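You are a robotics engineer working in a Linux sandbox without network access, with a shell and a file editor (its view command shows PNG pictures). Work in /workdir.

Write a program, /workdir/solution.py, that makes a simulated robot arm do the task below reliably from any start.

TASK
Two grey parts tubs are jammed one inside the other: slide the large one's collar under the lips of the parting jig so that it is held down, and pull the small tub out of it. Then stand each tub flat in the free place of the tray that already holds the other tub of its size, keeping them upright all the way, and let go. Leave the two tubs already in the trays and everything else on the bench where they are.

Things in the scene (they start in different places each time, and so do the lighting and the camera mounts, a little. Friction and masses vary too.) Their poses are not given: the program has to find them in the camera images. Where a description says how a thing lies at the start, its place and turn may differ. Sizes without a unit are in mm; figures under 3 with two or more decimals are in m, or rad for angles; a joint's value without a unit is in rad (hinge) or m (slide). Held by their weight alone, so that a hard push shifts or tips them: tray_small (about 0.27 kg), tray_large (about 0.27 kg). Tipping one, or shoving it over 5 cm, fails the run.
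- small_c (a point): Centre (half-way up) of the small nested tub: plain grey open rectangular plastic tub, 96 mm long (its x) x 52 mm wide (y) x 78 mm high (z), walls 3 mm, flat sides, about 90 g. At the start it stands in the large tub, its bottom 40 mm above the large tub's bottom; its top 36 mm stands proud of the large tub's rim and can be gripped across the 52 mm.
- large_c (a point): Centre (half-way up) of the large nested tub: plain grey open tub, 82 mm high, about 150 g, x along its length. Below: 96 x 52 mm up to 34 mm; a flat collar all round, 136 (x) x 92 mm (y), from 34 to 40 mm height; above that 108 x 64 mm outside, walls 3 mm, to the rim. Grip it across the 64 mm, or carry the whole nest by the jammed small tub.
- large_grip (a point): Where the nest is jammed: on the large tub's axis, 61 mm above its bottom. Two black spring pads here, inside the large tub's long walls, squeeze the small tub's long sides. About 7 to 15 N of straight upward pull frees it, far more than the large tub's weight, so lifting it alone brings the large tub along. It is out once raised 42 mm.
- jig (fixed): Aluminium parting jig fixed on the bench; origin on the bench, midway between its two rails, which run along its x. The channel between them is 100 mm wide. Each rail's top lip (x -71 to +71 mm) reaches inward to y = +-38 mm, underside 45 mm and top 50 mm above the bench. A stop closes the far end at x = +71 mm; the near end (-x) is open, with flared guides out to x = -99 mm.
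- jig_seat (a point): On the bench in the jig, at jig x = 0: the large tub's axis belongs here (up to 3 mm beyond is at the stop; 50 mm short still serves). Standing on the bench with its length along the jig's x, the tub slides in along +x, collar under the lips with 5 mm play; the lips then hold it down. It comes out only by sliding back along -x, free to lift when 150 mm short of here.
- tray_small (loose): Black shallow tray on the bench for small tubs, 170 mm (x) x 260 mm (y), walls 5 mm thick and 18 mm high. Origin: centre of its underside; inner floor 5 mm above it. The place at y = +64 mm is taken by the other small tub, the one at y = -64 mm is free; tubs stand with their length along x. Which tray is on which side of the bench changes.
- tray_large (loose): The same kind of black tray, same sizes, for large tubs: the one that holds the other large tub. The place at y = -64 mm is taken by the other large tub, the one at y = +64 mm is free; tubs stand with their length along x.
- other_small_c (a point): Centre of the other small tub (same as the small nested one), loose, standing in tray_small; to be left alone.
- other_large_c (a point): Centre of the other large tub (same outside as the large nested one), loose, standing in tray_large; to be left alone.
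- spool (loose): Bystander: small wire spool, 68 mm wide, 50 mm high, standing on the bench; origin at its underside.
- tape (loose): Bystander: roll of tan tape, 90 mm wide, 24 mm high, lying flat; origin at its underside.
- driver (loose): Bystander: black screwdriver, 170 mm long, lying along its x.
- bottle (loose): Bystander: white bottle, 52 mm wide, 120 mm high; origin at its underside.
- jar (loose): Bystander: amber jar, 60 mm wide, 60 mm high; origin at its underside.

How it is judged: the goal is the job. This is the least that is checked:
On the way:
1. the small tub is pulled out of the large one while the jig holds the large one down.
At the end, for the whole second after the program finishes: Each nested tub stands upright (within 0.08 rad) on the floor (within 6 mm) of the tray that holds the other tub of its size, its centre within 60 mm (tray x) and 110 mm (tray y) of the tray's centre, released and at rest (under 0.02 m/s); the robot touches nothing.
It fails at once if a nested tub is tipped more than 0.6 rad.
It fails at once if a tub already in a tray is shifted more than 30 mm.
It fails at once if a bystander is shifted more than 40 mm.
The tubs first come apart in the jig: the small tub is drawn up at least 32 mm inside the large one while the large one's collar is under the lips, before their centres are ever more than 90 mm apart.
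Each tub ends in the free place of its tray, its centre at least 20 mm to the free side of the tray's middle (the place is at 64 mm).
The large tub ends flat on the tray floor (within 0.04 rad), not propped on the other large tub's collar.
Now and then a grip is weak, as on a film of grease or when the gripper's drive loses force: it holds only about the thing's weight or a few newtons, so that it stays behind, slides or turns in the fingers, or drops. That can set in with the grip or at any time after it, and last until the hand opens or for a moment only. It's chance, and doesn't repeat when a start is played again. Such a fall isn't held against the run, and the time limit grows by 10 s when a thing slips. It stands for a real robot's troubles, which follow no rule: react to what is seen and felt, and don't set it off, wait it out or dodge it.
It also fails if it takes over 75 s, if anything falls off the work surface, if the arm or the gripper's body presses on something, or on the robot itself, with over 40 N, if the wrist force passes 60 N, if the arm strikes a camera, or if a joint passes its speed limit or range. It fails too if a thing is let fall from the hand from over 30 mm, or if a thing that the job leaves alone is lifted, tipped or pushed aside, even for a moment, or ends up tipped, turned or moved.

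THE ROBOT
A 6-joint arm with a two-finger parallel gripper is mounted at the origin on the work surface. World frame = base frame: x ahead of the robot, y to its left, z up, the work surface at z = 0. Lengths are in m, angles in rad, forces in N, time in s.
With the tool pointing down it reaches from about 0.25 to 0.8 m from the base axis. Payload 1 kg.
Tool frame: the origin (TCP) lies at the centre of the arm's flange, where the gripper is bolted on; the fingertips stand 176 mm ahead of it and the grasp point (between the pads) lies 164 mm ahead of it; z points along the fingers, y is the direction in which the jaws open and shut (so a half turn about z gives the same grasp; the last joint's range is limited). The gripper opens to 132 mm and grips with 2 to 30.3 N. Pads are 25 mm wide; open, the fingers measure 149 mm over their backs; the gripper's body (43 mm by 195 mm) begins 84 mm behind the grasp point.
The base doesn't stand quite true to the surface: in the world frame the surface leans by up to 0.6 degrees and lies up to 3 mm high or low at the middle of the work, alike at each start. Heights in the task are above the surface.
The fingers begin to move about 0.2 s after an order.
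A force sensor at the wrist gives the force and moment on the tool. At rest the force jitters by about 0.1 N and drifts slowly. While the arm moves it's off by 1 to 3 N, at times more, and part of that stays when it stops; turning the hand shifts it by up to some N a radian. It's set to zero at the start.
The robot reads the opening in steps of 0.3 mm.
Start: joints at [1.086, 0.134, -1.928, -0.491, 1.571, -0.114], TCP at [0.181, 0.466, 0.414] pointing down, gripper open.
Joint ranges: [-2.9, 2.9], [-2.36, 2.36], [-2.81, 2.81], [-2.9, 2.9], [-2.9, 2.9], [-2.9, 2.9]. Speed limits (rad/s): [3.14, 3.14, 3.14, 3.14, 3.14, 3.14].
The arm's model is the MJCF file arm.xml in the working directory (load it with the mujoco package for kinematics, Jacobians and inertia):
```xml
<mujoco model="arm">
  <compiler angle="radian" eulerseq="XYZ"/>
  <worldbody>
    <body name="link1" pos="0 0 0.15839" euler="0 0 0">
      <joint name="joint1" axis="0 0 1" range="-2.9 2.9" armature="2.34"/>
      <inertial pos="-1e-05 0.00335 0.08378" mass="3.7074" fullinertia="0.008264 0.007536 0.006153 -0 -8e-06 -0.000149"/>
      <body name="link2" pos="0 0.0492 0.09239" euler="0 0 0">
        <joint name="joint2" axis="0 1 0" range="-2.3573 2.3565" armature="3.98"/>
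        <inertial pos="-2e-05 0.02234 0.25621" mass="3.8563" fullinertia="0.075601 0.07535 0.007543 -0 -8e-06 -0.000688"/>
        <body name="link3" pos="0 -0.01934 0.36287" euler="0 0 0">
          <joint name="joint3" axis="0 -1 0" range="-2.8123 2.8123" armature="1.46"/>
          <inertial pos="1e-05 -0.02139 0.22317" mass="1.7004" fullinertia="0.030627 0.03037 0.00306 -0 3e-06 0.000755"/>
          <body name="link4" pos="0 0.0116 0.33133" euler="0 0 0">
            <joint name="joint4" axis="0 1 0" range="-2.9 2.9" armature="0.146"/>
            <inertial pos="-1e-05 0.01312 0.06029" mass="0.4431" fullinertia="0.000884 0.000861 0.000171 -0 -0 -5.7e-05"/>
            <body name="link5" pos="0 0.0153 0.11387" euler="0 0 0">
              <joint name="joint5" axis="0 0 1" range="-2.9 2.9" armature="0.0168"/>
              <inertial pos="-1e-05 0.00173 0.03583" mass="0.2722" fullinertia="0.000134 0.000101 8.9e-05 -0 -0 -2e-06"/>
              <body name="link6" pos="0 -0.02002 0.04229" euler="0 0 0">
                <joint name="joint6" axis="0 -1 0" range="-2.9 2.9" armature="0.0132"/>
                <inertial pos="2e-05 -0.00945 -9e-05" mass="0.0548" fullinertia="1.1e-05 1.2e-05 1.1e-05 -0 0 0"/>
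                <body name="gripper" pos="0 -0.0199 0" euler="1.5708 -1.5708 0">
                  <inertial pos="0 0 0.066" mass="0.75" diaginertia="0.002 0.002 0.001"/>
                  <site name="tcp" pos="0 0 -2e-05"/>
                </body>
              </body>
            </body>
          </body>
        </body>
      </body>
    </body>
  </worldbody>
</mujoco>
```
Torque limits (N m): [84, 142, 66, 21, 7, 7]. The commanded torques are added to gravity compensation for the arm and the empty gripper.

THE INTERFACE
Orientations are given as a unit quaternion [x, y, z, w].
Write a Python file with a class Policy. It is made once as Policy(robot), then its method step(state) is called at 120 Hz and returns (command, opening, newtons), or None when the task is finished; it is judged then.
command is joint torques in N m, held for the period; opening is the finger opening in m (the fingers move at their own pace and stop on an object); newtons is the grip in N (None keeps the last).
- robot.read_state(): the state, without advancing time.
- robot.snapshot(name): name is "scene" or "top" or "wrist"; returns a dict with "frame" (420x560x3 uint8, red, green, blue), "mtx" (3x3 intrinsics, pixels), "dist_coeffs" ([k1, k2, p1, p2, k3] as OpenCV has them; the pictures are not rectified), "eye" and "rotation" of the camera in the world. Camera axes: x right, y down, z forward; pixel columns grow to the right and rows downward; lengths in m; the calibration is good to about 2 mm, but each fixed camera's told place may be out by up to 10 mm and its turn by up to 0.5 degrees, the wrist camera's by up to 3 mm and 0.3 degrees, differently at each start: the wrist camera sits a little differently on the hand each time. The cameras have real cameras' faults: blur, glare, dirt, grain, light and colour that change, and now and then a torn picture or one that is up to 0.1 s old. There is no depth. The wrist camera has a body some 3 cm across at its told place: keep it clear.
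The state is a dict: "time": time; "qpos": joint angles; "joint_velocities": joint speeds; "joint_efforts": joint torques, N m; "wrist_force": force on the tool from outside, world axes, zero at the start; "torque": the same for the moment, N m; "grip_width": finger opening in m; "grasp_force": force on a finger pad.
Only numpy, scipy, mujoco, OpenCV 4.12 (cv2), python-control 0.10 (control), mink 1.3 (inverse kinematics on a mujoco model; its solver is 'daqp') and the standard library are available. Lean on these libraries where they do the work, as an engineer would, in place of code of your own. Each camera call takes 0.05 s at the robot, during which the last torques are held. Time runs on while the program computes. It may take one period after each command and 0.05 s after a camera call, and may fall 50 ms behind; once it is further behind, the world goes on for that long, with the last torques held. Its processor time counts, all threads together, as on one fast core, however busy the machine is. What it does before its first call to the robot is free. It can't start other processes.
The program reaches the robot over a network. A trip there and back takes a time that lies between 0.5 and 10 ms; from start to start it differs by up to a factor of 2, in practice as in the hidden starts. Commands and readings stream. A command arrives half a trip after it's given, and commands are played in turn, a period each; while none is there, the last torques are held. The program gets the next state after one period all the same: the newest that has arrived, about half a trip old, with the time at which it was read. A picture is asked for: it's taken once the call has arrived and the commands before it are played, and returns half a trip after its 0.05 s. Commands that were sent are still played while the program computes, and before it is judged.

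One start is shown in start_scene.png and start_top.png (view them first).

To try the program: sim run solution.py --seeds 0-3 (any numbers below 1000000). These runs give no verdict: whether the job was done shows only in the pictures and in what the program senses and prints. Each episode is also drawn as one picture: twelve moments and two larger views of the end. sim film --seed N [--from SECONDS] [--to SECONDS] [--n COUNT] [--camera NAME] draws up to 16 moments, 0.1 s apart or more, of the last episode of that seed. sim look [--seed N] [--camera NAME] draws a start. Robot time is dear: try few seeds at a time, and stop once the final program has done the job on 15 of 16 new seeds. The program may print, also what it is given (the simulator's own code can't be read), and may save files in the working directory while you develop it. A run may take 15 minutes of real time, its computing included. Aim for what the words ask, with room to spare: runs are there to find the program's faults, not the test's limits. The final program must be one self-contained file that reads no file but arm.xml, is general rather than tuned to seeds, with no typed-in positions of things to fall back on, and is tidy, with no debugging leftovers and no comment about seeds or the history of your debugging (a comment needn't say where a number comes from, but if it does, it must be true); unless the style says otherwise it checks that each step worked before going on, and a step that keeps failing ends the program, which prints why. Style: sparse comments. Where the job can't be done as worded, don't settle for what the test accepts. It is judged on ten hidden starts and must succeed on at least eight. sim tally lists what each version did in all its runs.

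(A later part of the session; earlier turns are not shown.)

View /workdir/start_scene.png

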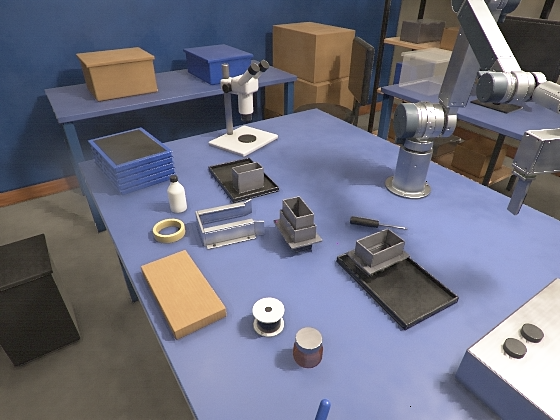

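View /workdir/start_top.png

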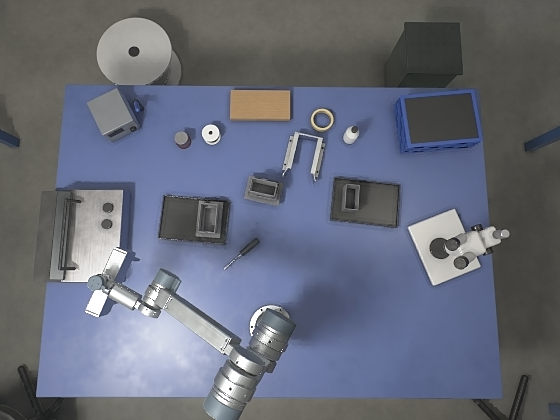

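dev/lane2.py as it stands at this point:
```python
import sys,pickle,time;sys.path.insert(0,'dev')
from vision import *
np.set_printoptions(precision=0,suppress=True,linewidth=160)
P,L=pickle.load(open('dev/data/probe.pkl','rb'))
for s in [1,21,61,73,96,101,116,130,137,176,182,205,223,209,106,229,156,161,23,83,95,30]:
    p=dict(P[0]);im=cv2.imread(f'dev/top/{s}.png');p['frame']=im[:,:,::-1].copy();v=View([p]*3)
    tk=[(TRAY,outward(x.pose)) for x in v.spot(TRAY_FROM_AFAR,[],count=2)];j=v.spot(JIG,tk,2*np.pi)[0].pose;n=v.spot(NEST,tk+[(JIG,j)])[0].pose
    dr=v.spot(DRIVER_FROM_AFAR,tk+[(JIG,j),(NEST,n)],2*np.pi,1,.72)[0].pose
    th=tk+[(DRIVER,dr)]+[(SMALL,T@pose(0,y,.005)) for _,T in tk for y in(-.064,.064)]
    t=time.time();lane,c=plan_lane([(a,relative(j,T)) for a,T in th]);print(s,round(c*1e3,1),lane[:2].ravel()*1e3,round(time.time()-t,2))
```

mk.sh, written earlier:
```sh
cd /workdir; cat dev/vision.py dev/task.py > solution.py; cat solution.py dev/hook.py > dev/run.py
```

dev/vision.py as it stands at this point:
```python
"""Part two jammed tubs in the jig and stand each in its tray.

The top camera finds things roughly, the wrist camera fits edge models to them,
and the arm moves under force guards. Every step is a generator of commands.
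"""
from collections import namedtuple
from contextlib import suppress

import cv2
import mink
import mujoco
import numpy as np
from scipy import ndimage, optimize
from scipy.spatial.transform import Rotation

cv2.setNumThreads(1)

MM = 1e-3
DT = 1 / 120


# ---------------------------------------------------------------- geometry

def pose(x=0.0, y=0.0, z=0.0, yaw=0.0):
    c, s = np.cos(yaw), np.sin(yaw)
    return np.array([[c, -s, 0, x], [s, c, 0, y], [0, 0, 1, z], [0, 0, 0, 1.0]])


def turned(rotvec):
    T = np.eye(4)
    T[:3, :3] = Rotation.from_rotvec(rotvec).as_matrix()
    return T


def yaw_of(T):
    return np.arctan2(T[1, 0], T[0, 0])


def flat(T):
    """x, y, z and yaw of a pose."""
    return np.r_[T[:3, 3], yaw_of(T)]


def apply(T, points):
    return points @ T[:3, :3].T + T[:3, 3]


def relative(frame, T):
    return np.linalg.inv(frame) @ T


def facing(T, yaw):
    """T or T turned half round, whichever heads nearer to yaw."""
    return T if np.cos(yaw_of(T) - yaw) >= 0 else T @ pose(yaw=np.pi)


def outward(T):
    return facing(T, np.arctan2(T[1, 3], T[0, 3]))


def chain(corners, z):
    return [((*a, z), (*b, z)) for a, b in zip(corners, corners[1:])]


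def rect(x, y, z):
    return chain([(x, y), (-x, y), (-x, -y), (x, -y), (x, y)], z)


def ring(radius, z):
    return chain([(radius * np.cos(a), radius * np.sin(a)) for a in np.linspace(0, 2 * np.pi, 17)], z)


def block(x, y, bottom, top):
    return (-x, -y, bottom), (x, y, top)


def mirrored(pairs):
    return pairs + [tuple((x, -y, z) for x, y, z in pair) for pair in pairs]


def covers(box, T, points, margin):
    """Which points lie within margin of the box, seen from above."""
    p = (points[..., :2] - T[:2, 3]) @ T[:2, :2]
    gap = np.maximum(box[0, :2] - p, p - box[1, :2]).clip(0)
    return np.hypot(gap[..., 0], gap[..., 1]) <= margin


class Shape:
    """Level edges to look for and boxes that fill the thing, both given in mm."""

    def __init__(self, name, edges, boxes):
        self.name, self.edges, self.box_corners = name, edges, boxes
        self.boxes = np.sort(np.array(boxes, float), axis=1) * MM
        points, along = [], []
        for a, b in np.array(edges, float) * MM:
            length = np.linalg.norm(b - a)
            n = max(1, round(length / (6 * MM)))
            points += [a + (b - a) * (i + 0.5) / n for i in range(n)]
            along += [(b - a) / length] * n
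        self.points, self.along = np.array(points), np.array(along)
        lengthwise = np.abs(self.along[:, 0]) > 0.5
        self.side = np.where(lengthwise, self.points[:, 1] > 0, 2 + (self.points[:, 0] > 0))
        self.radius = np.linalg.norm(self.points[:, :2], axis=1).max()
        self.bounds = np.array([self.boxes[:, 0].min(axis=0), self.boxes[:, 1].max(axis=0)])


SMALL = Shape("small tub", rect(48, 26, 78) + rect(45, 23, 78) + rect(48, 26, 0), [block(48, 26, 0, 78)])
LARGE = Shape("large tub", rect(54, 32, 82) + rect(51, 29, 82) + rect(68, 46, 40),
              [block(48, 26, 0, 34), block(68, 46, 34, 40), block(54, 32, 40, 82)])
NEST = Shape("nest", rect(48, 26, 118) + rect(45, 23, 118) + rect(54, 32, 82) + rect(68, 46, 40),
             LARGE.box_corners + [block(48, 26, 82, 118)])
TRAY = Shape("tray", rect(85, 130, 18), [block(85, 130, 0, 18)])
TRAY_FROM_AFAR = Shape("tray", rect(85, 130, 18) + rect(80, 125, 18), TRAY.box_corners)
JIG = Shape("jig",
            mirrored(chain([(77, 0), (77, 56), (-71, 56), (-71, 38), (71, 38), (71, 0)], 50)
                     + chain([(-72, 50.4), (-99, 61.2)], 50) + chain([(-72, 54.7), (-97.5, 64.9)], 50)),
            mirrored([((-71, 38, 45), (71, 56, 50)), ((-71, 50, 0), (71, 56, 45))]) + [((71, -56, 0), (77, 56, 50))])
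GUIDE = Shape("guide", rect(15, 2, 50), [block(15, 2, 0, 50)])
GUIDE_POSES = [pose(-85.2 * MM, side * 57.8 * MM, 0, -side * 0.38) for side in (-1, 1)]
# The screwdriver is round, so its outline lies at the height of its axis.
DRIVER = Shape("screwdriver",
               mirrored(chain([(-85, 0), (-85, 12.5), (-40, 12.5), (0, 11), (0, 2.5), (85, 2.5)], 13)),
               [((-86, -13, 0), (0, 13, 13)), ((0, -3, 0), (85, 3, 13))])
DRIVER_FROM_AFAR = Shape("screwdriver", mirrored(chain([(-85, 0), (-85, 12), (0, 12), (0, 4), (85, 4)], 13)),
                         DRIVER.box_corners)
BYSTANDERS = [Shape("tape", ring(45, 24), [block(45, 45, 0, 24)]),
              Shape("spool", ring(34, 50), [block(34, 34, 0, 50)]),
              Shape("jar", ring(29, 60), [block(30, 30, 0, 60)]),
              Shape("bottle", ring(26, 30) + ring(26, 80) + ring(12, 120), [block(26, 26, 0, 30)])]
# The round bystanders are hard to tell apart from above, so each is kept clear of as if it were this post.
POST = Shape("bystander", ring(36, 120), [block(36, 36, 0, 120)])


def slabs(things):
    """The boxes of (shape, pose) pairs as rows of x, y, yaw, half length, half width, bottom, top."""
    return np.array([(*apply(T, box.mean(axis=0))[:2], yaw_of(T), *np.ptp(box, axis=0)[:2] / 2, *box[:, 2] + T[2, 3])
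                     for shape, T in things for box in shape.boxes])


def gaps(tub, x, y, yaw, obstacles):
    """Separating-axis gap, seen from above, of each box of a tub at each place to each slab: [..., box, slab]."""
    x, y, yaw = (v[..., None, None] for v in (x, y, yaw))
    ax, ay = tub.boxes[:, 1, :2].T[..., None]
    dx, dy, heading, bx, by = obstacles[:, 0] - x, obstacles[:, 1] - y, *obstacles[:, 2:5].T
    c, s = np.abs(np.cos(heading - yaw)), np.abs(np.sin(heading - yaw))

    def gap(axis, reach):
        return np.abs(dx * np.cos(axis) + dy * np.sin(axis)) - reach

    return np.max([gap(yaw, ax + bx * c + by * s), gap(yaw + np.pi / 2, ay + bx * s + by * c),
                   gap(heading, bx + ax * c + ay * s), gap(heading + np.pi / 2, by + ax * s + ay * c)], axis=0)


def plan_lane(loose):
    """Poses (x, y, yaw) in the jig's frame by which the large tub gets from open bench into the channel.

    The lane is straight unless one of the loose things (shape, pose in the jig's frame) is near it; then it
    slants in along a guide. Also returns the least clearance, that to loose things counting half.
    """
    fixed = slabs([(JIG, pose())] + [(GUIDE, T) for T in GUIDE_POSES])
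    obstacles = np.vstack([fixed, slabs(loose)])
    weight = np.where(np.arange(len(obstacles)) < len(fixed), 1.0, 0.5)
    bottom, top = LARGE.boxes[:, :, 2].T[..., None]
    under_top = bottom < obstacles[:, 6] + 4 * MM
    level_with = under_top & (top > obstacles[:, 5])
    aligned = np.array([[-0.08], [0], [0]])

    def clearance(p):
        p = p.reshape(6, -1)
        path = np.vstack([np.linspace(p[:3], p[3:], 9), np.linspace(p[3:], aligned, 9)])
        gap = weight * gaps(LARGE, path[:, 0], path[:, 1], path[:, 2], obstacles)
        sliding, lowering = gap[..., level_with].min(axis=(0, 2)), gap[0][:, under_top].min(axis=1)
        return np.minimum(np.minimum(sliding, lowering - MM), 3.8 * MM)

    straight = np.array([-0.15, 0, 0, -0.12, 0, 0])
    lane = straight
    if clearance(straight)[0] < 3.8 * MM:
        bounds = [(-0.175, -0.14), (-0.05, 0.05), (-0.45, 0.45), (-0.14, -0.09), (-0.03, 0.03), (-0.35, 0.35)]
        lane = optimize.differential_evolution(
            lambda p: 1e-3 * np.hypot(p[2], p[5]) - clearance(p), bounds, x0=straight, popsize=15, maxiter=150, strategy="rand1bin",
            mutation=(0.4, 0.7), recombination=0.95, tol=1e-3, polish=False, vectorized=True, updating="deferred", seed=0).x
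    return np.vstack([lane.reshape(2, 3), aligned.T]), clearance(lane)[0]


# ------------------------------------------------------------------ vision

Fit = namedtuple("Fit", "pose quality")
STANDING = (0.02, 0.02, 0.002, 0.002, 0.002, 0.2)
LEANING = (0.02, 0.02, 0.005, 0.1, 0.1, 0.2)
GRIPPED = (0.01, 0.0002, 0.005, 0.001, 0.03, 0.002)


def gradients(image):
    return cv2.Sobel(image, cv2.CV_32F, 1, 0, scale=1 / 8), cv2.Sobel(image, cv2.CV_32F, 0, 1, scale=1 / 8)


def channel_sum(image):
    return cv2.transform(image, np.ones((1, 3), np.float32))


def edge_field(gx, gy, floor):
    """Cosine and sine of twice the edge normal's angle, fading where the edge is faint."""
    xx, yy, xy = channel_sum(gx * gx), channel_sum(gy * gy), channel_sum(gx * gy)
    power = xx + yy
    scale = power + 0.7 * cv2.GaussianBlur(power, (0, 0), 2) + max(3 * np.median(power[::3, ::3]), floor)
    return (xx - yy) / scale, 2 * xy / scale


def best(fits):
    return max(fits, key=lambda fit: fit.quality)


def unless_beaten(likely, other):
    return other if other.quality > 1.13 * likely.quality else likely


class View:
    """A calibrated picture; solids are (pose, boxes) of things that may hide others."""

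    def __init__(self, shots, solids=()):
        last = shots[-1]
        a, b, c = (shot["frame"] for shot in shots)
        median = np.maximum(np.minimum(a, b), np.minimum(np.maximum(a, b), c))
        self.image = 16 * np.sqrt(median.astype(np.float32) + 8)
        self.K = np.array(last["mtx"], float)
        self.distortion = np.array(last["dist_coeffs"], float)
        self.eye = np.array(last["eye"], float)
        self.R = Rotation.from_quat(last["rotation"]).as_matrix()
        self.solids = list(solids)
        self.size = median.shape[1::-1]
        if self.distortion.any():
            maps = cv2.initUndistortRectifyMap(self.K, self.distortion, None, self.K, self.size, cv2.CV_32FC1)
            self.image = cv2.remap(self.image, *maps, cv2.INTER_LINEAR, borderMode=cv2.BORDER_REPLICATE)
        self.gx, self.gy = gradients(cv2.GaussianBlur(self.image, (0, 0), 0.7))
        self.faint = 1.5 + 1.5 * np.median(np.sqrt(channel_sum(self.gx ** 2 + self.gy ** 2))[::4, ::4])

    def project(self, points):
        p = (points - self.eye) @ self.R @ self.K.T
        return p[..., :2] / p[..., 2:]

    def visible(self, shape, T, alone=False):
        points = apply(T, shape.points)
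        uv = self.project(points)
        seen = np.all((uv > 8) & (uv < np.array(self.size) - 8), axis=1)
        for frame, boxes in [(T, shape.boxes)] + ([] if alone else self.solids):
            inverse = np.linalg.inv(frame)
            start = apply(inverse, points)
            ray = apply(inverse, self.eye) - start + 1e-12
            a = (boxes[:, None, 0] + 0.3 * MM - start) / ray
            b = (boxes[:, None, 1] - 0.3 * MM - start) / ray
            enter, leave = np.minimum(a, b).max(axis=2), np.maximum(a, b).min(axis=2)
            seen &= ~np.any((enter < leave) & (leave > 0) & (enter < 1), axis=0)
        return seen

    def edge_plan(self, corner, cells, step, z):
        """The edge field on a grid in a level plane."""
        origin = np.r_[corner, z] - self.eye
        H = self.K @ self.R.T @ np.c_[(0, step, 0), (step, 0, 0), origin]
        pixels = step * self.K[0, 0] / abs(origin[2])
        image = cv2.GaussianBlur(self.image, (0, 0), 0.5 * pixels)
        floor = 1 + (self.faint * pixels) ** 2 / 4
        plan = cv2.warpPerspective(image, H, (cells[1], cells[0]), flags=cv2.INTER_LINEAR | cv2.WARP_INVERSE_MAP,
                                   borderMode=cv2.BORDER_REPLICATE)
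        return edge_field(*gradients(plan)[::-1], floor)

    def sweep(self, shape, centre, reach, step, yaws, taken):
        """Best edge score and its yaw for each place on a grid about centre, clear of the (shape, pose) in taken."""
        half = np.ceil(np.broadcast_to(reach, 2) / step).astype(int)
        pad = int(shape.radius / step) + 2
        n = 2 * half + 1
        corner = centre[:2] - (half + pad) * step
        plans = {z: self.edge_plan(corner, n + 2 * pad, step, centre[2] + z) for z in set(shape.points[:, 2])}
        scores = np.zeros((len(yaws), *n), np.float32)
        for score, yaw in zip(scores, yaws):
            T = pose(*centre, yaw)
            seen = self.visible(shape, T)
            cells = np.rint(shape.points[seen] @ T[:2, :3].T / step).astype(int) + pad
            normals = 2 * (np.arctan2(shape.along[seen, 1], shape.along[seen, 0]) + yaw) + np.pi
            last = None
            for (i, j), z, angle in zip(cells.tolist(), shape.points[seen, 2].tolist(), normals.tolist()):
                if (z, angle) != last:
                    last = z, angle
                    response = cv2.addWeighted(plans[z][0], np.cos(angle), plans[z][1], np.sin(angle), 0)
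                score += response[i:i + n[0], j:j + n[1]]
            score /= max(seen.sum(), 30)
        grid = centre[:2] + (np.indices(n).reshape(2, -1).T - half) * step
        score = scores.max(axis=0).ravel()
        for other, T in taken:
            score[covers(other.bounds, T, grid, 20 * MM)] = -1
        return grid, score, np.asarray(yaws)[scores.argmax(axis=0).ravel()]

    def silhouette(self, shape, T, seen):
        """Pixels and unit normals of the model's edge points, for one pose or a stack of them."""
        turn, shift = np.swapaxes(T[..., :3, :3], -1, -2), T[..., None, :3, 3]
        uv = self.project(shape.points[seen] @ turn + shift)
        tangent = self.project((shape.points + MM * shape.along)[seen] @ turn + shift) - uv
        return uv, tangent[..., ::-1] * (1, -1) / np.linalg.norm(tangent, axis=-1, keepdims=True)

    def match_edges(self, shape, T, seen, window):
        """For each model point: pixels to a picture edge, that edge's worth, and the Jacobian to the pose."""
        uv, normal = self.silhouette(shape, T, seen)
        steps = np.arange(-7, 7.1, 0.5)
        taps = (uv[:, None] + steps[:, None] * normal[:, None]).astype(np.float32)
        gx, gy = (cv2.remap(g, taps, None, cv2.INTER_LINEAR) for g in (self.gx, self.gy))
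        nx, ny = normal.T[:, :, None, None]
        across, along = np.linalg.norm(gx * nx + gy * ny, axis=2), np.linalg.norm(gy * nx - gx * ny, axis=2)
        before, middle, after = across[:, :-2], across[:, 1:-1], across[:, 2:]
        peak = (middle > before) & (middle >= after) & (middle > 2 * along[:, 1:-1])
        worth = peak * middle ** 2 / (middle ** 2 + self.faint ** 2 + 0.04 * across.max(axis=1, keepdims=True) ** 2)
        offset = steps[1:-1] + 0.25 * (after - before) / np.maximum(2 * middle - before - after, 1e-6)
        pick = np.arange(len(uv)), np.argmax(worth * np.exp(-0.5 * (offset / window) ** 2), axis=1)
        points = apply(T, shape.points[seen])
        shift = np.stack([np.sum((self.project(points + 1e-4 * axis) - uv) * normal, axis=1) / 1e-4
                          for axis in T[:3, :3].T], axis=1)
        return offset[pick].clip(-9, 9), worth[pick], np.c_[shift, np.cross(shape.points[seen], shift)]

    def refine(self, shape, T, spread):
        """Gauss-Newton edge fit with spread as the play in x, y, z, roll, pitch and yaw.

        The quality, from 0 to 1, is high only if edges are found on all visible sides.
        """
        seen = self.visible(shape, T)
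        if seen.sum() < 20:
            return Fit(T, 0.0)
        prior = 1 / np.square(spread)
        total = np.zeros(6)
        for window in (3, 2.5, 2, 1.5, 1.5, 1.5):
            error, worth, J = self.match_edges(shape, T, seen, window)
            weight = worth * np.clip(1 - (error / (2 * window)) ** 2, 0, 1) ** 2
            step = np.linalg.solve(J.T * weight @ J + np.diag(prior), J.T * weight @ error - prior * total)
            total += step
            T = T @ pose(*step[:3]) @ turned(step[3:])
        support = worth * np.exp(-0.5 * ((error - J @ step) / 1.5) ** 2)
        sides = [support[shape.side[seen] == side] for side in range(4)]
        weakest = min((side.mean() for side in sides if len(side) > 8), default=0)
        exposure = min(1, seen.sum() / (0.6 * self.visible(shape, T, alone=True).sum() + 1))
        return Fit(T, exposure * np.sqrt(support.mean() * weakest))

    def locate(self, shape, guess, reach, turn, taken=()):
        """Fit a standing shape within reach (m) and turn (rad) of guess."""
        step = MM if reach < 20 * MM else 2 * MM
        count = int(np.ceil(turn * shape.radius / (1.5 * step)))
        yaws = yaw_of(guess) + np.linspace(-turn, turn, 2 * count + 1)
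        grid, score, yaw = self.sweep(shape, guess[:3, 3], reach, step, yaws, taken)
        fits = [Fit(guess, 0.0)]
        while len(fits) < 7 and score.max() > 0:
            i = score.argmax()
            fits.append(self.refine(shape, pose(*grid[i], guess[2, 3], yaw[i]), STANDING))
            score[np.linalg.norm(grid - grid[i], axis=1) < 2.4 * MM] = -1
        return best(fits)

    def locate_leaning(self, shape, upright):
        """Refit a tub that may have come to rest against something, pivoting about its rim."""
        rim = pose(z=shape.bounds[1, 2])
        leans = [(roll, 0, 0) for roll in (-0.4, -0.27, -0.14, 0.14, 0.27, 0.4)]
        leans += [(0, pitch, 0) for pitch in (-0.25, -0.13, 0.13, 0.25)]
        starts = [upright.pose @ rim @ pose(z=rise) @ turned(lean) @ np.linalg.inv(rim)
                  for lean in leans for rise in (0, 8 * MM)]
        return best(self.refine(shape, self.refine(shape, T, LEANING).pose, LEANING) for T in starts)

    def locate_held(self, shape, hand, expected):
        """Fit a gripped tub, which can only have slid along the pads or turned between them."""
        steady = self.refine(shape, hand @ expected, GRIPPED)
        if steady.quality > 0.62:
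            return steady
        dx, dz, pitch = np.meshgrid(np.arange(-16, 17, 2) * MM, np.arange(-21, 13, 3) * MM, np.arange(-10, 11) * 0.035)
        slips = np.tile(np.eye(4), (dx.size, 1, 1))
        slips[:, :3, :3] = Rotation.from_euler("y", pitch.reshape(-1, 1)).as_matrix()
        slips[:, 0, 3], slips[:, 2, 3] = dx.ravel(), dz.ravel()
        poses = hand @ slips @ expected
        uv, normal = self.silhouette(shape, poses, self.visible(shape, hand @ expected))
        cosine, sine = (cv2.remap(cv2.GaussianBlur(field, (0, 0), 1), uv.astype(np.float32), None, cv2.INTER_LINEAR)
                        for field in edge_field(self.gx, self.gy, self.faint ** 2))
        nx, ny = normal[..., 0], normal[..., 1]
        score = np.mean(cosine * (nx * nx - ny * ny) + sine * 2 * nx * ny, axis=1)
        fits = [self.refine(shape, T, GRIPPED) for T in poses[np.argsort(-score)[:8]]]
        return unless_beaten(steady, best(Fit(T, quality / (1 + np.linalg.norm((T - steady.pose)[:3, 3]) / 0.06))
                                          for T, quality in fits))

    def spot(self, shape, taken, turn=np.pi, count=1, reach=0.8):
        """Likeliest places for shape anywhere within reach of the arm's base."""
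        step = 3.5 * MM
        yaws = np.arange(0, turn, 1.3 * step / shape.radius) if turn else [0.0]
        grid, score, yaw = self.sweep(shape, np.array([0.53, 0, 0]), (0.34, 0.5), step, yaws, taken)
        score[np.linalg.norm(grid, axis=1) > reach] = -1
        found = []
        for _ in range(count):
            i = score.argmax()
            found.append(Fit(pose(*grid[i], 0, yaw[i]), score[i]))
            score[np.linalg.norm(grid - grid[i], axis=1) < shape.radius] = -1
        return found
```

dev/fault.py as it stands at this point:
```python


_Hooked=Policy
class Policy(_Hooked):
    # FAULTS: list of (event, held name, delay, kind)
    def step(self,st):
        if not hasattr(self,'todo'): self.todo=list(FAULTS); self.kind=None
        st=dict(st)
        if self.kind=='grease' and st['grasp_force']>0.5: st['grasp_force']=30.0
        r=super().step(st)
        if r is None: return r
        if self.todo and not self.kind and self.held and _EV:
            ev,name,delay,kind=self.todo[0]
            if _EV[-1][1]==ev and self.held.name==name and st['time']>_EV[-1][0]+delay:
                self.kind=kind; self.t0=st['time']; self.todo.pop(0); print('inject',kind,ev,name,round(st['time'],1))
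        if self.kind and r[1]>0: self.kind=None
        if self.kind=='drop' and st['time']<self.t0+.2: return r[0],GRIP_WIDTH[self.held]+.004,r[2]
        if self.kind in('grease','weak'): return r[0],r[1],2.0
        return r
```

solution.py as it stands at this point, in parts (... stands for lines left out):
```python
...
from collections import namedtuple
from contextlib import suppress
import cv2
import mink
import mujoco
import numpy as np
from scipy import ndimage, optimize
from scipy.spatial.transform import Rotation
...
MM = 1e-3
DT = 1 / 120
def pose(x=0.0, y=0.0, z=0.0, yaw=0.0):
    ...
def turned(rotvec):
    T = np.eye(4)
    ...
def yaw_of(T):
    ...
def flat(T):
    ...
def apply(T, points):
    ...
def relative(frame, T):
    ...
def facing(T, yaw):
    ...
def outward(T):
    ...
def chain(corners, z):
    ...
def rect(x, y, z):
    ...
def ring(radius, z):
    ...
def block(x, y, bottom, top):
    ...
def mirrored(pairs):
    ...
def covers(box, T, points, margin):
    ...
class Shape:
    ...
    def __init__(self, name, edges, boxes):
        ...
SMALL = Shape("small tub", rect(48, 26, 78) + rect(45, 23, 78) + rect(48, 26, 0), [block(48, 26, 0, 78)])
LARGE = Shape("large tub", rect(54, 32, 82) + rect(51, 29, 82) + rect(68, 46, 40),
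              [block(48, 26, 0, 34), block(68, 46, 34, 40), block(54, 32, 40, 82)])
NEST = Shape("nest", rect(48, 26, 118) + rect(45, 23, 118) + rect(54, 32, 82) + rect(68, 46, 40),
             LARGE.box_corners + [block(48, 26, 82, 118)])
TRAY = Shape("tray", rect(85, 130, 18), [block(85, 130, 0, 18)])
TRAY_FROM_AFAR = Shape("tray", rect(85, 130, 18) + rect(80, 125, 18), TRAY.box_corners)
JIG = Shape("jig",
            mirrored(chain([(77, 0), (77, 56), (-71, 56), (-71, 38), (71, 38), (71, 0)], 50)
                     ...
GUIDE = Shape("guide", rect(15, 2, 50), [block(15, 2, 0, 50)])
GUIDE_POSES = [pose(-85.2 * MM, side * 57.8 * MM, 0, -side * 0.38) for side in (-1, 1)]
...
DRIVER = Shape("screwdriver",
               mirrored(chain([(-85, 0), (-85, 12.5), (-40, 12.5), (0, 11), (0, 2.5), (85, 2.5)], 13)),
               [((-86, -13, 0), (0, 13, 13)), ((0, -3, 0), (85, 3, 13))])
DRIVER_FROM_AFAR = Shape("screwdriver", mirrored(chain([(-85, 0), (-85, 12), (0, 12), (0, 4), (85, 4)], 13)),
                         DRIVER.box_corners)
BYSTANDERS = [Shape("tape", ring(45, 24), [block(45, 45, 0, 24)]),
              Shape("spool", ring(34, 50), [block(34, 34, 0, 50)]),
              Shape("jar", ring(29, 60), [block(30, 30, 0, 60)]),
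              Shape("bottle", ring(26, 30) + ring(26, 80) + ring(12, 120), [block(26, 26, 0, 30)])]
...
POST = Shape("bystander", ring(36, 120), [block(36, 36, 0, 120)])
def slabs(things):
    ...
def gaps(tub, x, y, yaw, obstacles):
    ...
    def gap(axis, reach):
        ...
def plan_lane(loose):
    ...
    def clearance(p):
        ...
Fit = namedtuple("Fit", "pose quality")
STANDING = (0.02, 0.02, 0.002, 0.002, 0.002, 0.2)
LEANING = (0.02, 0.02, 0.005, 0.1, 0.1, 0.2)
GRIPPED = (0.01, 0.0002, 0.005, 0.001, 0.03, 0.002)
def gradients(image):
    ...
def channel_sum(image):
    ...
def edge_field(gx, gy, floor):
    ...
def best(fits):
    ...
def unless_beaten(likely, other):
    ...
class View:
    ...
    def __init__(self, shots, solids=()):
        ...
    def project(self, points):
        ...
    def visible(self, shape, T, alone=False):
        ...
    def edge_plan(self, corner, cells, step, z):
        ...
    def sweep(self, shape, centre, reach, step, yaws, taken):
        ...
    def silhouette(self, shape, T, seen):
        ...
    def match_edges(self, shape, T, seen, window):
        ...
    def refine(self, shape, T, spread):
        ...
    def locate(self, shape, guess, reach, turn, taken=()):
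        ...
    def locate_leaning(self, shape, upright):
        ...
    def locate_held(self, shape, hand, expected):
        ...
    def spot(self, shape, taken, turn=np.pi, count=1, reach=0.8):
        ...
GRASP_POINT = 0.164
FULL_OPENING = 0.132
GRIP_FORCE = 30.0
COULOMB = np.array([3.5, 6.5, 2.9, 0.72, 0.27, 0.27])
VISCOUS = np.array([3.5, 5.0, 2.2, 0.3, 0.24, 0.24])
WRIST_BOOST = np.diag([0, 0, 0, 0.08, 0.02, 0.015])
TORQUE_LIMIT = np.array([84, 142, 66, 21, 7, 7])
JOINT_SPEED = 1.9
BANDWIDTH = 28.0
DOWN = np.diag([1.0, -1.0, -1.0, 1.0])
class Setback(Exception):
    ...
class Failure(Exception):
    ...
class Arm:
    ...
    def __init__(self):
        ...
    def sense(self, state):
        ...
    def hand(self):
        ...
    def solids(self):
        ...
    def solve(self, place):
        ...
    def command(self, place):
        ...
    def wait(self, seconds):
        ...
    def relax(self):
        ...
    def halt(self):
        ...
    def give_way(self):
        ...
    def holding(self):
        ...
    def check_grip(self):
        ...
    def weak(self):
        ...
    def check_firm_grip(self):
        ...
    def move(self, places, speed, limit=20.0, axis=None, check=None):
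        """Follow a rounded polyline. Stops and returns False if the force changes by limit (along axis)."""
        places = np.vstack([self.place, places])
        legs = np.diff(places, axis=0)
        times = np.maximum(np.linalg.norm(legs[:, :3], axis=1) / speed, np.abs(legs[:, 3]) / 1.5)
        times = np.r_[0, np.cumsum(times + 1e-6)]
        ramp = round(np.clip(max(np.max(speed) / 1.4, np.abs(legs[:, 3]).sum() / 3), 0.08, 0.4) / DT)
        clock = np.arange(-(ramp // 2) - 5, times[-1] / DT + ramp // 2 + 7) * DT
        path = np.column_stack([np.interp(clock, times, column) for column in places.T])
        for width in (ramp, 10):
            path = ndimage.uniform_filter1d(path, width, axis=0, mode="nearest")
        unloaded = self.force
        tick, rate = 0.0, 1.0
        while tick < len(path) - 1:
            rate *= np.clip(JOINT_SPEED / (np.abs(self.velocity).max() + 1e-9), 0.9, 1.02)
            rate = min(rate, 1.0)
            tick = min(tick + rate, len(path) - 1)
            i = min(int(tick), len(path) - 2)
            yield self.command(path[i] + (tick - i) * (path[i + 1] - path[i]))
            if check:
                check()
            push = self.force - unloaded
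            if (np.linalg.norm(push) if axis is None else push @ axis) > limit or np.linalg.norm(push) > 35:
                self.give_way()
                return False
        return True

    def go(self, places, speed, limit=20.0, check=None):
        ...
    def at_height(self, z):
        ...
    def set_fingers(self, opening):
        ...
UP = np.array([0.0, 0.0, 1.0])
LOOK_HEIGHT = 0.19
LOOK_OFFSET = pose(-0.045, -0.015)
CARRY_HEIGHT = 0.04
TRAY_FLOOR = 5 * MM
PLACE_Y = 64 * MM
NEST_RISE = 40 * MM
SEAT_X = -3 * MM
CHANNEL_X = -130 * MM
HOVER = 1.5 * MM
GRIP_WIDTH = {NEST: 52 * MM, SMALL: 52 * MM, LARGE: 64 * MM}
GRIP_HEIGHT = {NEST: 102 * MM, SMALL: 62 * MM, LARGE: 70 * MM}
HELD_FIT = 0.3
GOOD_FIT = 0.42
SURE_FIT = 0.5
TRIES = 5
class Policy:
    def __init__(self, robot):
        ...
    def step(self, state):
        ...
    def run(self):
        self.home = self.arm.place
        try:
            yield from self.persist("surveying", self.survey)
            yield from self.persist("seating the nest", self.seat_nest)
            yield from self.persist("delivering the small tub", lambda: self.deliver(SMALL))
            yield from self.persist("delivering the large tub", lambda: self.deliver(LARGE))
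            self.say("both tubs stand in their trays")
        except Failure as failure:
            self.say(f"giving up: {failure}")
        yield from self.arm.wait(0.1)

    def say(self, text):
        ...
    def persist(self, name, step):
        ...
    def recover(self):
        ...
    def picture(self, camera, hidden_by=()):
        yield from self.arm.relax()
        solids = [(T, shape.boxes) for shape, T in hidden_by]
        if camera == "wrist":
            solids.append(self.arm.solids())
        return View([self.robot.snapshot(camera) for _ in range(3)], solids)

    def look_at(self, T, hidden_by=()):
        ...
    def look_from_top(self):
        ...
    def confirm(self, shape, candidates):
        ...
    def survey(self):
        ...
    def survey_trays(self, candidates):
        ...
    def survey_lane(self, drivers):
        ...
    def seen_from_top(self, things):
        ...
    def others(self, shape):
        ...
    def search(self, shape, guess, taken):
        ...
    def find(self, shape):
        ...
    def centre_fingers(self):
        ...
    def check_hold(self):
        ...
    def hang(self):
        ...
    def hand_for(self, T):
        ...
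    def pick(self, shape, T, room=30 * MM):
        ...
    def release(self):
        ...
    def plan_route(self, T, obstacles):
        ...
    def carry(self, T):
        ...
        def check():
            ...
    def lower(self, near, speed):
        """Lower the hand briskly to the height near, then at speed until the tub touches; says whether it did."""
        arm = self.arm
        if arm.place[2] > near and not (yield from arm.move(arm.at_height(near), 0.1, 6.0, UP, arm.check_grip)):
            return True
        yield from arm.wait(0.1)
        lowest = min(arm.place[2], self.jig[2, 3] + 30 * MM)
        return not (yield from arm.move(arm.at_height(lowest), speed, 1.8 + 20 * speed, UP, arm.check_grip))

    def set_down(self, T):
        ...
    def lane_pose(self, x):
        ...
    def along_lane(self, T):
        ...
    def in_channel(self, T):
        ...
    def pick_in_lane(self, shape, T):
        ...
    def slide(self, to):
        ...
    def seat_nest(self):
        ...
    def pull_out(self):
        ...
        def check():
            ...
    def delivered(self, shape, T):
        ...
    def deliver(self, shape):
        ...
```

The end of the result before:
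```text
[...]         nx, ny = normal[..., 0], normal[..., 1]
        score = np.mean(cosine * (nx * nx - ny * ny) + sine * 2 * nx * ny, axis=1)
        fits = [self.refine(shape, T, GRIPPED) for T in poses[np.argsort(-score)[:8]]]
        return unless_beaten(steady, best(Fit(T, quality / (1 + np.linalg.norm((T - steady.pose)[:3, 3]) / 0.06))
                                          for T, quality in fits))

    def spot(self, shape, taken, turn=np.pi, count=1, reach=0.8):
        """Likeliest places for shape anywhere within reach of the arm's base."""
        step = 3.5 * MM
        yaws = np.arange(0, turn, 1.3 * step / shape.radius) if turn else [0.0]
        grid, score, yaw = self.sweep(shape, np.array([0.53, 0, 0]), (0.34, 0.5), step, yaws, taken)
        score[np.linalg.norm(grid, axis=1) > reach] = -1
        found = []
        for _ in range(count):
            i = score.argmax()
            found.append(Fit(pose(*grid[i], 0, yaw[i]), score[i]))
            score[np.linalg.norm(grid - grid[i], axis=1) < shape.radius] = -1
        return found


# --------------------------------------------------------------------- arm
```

```bash
cd /workdir; python - <<'E'
def rep(s,a,b):
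    assert s.count(a)==1,(a,s.count(a)); return s.replace(a,b)
s=open('dev/task.py').read()
s=rep(s,'''        if arm.place[2] > near and not (yield from arm.move(arm.at_height(near), 0.1, 6.0, UP, arm.check_grip)):
            return True
''','''        if arm.place[2] > near:
            yield from arm.move(arm.at_height(near), 0.1, 6.0, UP, arm.check_grip)
''')
s=rep(s,"np.max(speed) / 1.4","speed / 1.4")
s=rep(s,"        yield from self.arm.wait(0.1)\n\n    def say","        yield from self.arm.relax()\n\n    def say")
open('dev/task.py','w').write(s)
s=open('dev/vision.py').read()
s=rep(s,"self.name, self.edges, self.box_corners = name, edges, boxes","self.name, self.box_corners = name, boxes")
a=s.index("            lambda p: 1e-3");b=s.index("    return np.vstack([lane")
s=s[:a]+'''            lambda p: 1e-3 * np.hypot(p[2], p[5]) - clearance(p), bounds, x0=straight, strategy="rand1bin",
            popsize=15, maxiter=150, mutation=(0.4, 0.7), recombination=0.95, tol=1e-3, polish=False,
            vectorized=True, updating="deferred", rng=0).x
'''+s[b:]
open('dev/vision.py','w').write(s)
E
sh dev/mk.sh; python dev/lane2.py | head -4
f(){ (cat dev/run.py; echo "FAULTS=$2"; cat dev/fault.py) > dev/f$1.py; }
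f 1 "[('carry','small tub',.3,'weak'),('slide','large tub',0,'grease')]"
f 2 "[('slide','nest',.5,'grease'),('carry','large tub',.8,'weak')]"
(sim run dev/f1.py --seeds 17; sim run dev/f2.py --seeds 3) | sed 's/peaks.*limit)//; s/np.float64//g'
```

```text
1 3.8 [-150.    0.    0. -120.    0.    0.] 0.0
21 -2.6 [-140.   -4.  -51. -111.   -3.    1.] 0.22
61 -7.7 [-171.   32. -188.  -91.   17. -350.] 0.24
73 2.4 [-159.  -14.  248.  -91.   -2.   55.] 0.36
seed 17: ran (53.23 s, 4.02 s of it while the program computed)
  : {'wrist_N': 6.55, 'joint_speed': 0.41}
  printed:
     15.2 s  seating the nest: the tub does not sit square in the fingers and the lane
     20.4 s  seating the nest: the grip has gone weak
    inject weak carry small tub 29.5
     30.4 s  delivering the small tub: the grip has gone weak
     51.6 s  both tubs stand in their trays
    saved 25_13618 weak ((12.0167), (31.7917), (1.8892929889261723)) lane [-150.    0.    0.] minq 0.6
seed 17 drawn, picture: /workdir/pics/film_28_17.png
1 run
seed 3: ran (36.28 s, 1.57 s of it while the program computed)
  : {'wrist_N': 6.94, 'joint_speed': 0.61}
  printed:
     34.7 s  both tubs stand in their trays
    saved 26_17848 weak None lane [-150.    0.    0.] minq 0.47
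seed 3 drawn, picture: /workdir/pics/film_29_3.png
1 run
```

```bash
cd /workdir; python - <<'E'
s=open('dev/vision.py').read()
a=s.index("    straight = np.array([-0.15");b=s.index("    return np.vstack([lane")
s=s[:a]+'''    def cost(p):
        return 1e-3 * np.hypot(p[2], p[5]) - clearance(p)

    def slanted(turn):
        bounds = [(-0.175, -0.14), (-0.05, 0.05), turn, (-0.14, -0.09), (-0.03, 0.03), (-0.35, 0.35)]
        return optimize.differential_evolution(
            cost, bounds, strategy="rand1bin", popsize=12, maxiter=150, mutation=(0.4, 0.7), recombination=0.95,
            tol=1e-3, polish=False, vectorized=True, updating="deferred", rng=0).x

    lane = np.array([-0.15, 0, 0, -0.12, 0, 0])
    if clearance(lane)[0] < 3.8 * MM:
        lane = min([lane] + [slanted(turn) for turn in ((-0.45, -0.15), (-0.15, 0.15), (0.15, 0.45))], key=cost)
'''+s[b:]
open('dev/vision.py','w').write(s)
E
sed -i "s/if _EV\[-1\]\[1\]==ev and self.held.name==name and st\['time'\]>_EV\[-1\]\[0\]+delay:/if any(e[1]==ev and st['time']>e[0]+delay for e in _EV[-2 if ev=='slide' else -1:]) and self.held.name==name:/" dev/fault.py
sh dev/mk.sh; python dev/lane2.py
f(){ (cat dev/run.py; echo "FAULTS=$2"; cat dev/fault.py) > dev/f$1.py; }
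f 2 "[('slide','nest',.8,'grease'),('slide','large tub',1.0,'drop')]"
sim run dev/f2.py --seeds 95 | sed 's/peaks.*limit)//; s/np.float64//g'
```

```text
1 3.8 [-150.    0.    0. -120.    0.    0.] 0.0
21 -0.1 [-154.  -35.  450. -118.  -16.  350.] 0.54
61 -7.7 [-173.   33. -148.  -91.   17. -350.] 0.56
73 2.4 [-160.  -14.  246.  -92.   -2.   57.] 0.65
96 -2.6 [-174.  -27.  165.  -90.  -10.  279.] 0.69
101 -6.8 [-140.   -8.  -63. -101.   -2.    4.] 0.39
116 -6.9 [-171.  -40.  283.  -90.  -15.  347.] 0.66
130 1.9 [-155.   25. -448.  -92.    0.  -26.] 0.74
137 -6.1 [-147.  -39.  449.  -98.  -16.  333.] 0.59
176 -8.4 [-159.  -16.   -4.  -90.  -16.  217.] 0.35
182 -3.9 [-151.  -38.  450. -101.  -16.  348.] 0.72
205 -2.0 [-169.  -20.  123.  -90.   -9.  212.] 0.78
223 -9.1 [-149.   43. -450.  -97.   18. -326.] 0.62
209 2.9 [-151.    8. -143.  -91.    2.  -38.] 0.79
106 3.8 [-149.   -4.   65. -117.   -1.   11.] 0.61
229 3.1 [-170.   -7.   -0. -134.   -5.   89.] 0.45
156 3.7 [-175.   -4.   21. -135.   -2.   30.] 0.52
161 3.8 [-165.   -3.   -0. -139.    0.   -0.] 0.41
23 3.8 [-146.   -2.   34. -125.    0.   -6.] 0.55
83 3.8 [-145.    0.    0. -108.   -0.   -0.] 0.65
95 3.8 [-145.   -0.   -0. -130.   -0.   -0.] 0.53
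30 3.8 [-144.   -0.   -0. -125.    0.    1.] 0.49
seed 95: ran (65.6 s, 2.8 s of it while the program computed)
  : {'wrist_N': 24.47, 'joint_speed': 0.36}
  printed:
    inject grease slide nest 20.5
     25.4 s  delivering the small tub: the tub slipped out of the fingers
     28.7 s  delivering the small tub: the grip has gone weak
    inject drop slide large tub 45.0
     45.2 s  delivering the large tub: the grip has gone weak
     49.9 s  delivering the large tub: the grip has gone weak
     64.0 s  both tubs stand in their trays
    saved 27_21129 weak ((25.4167), (50.1917), (0.0)) lane [-155.5669   27.0029 -449.9236] minq 0.55
seed 95 drawn, picture: /workdir/pics/film_30_95.png
1 run
```

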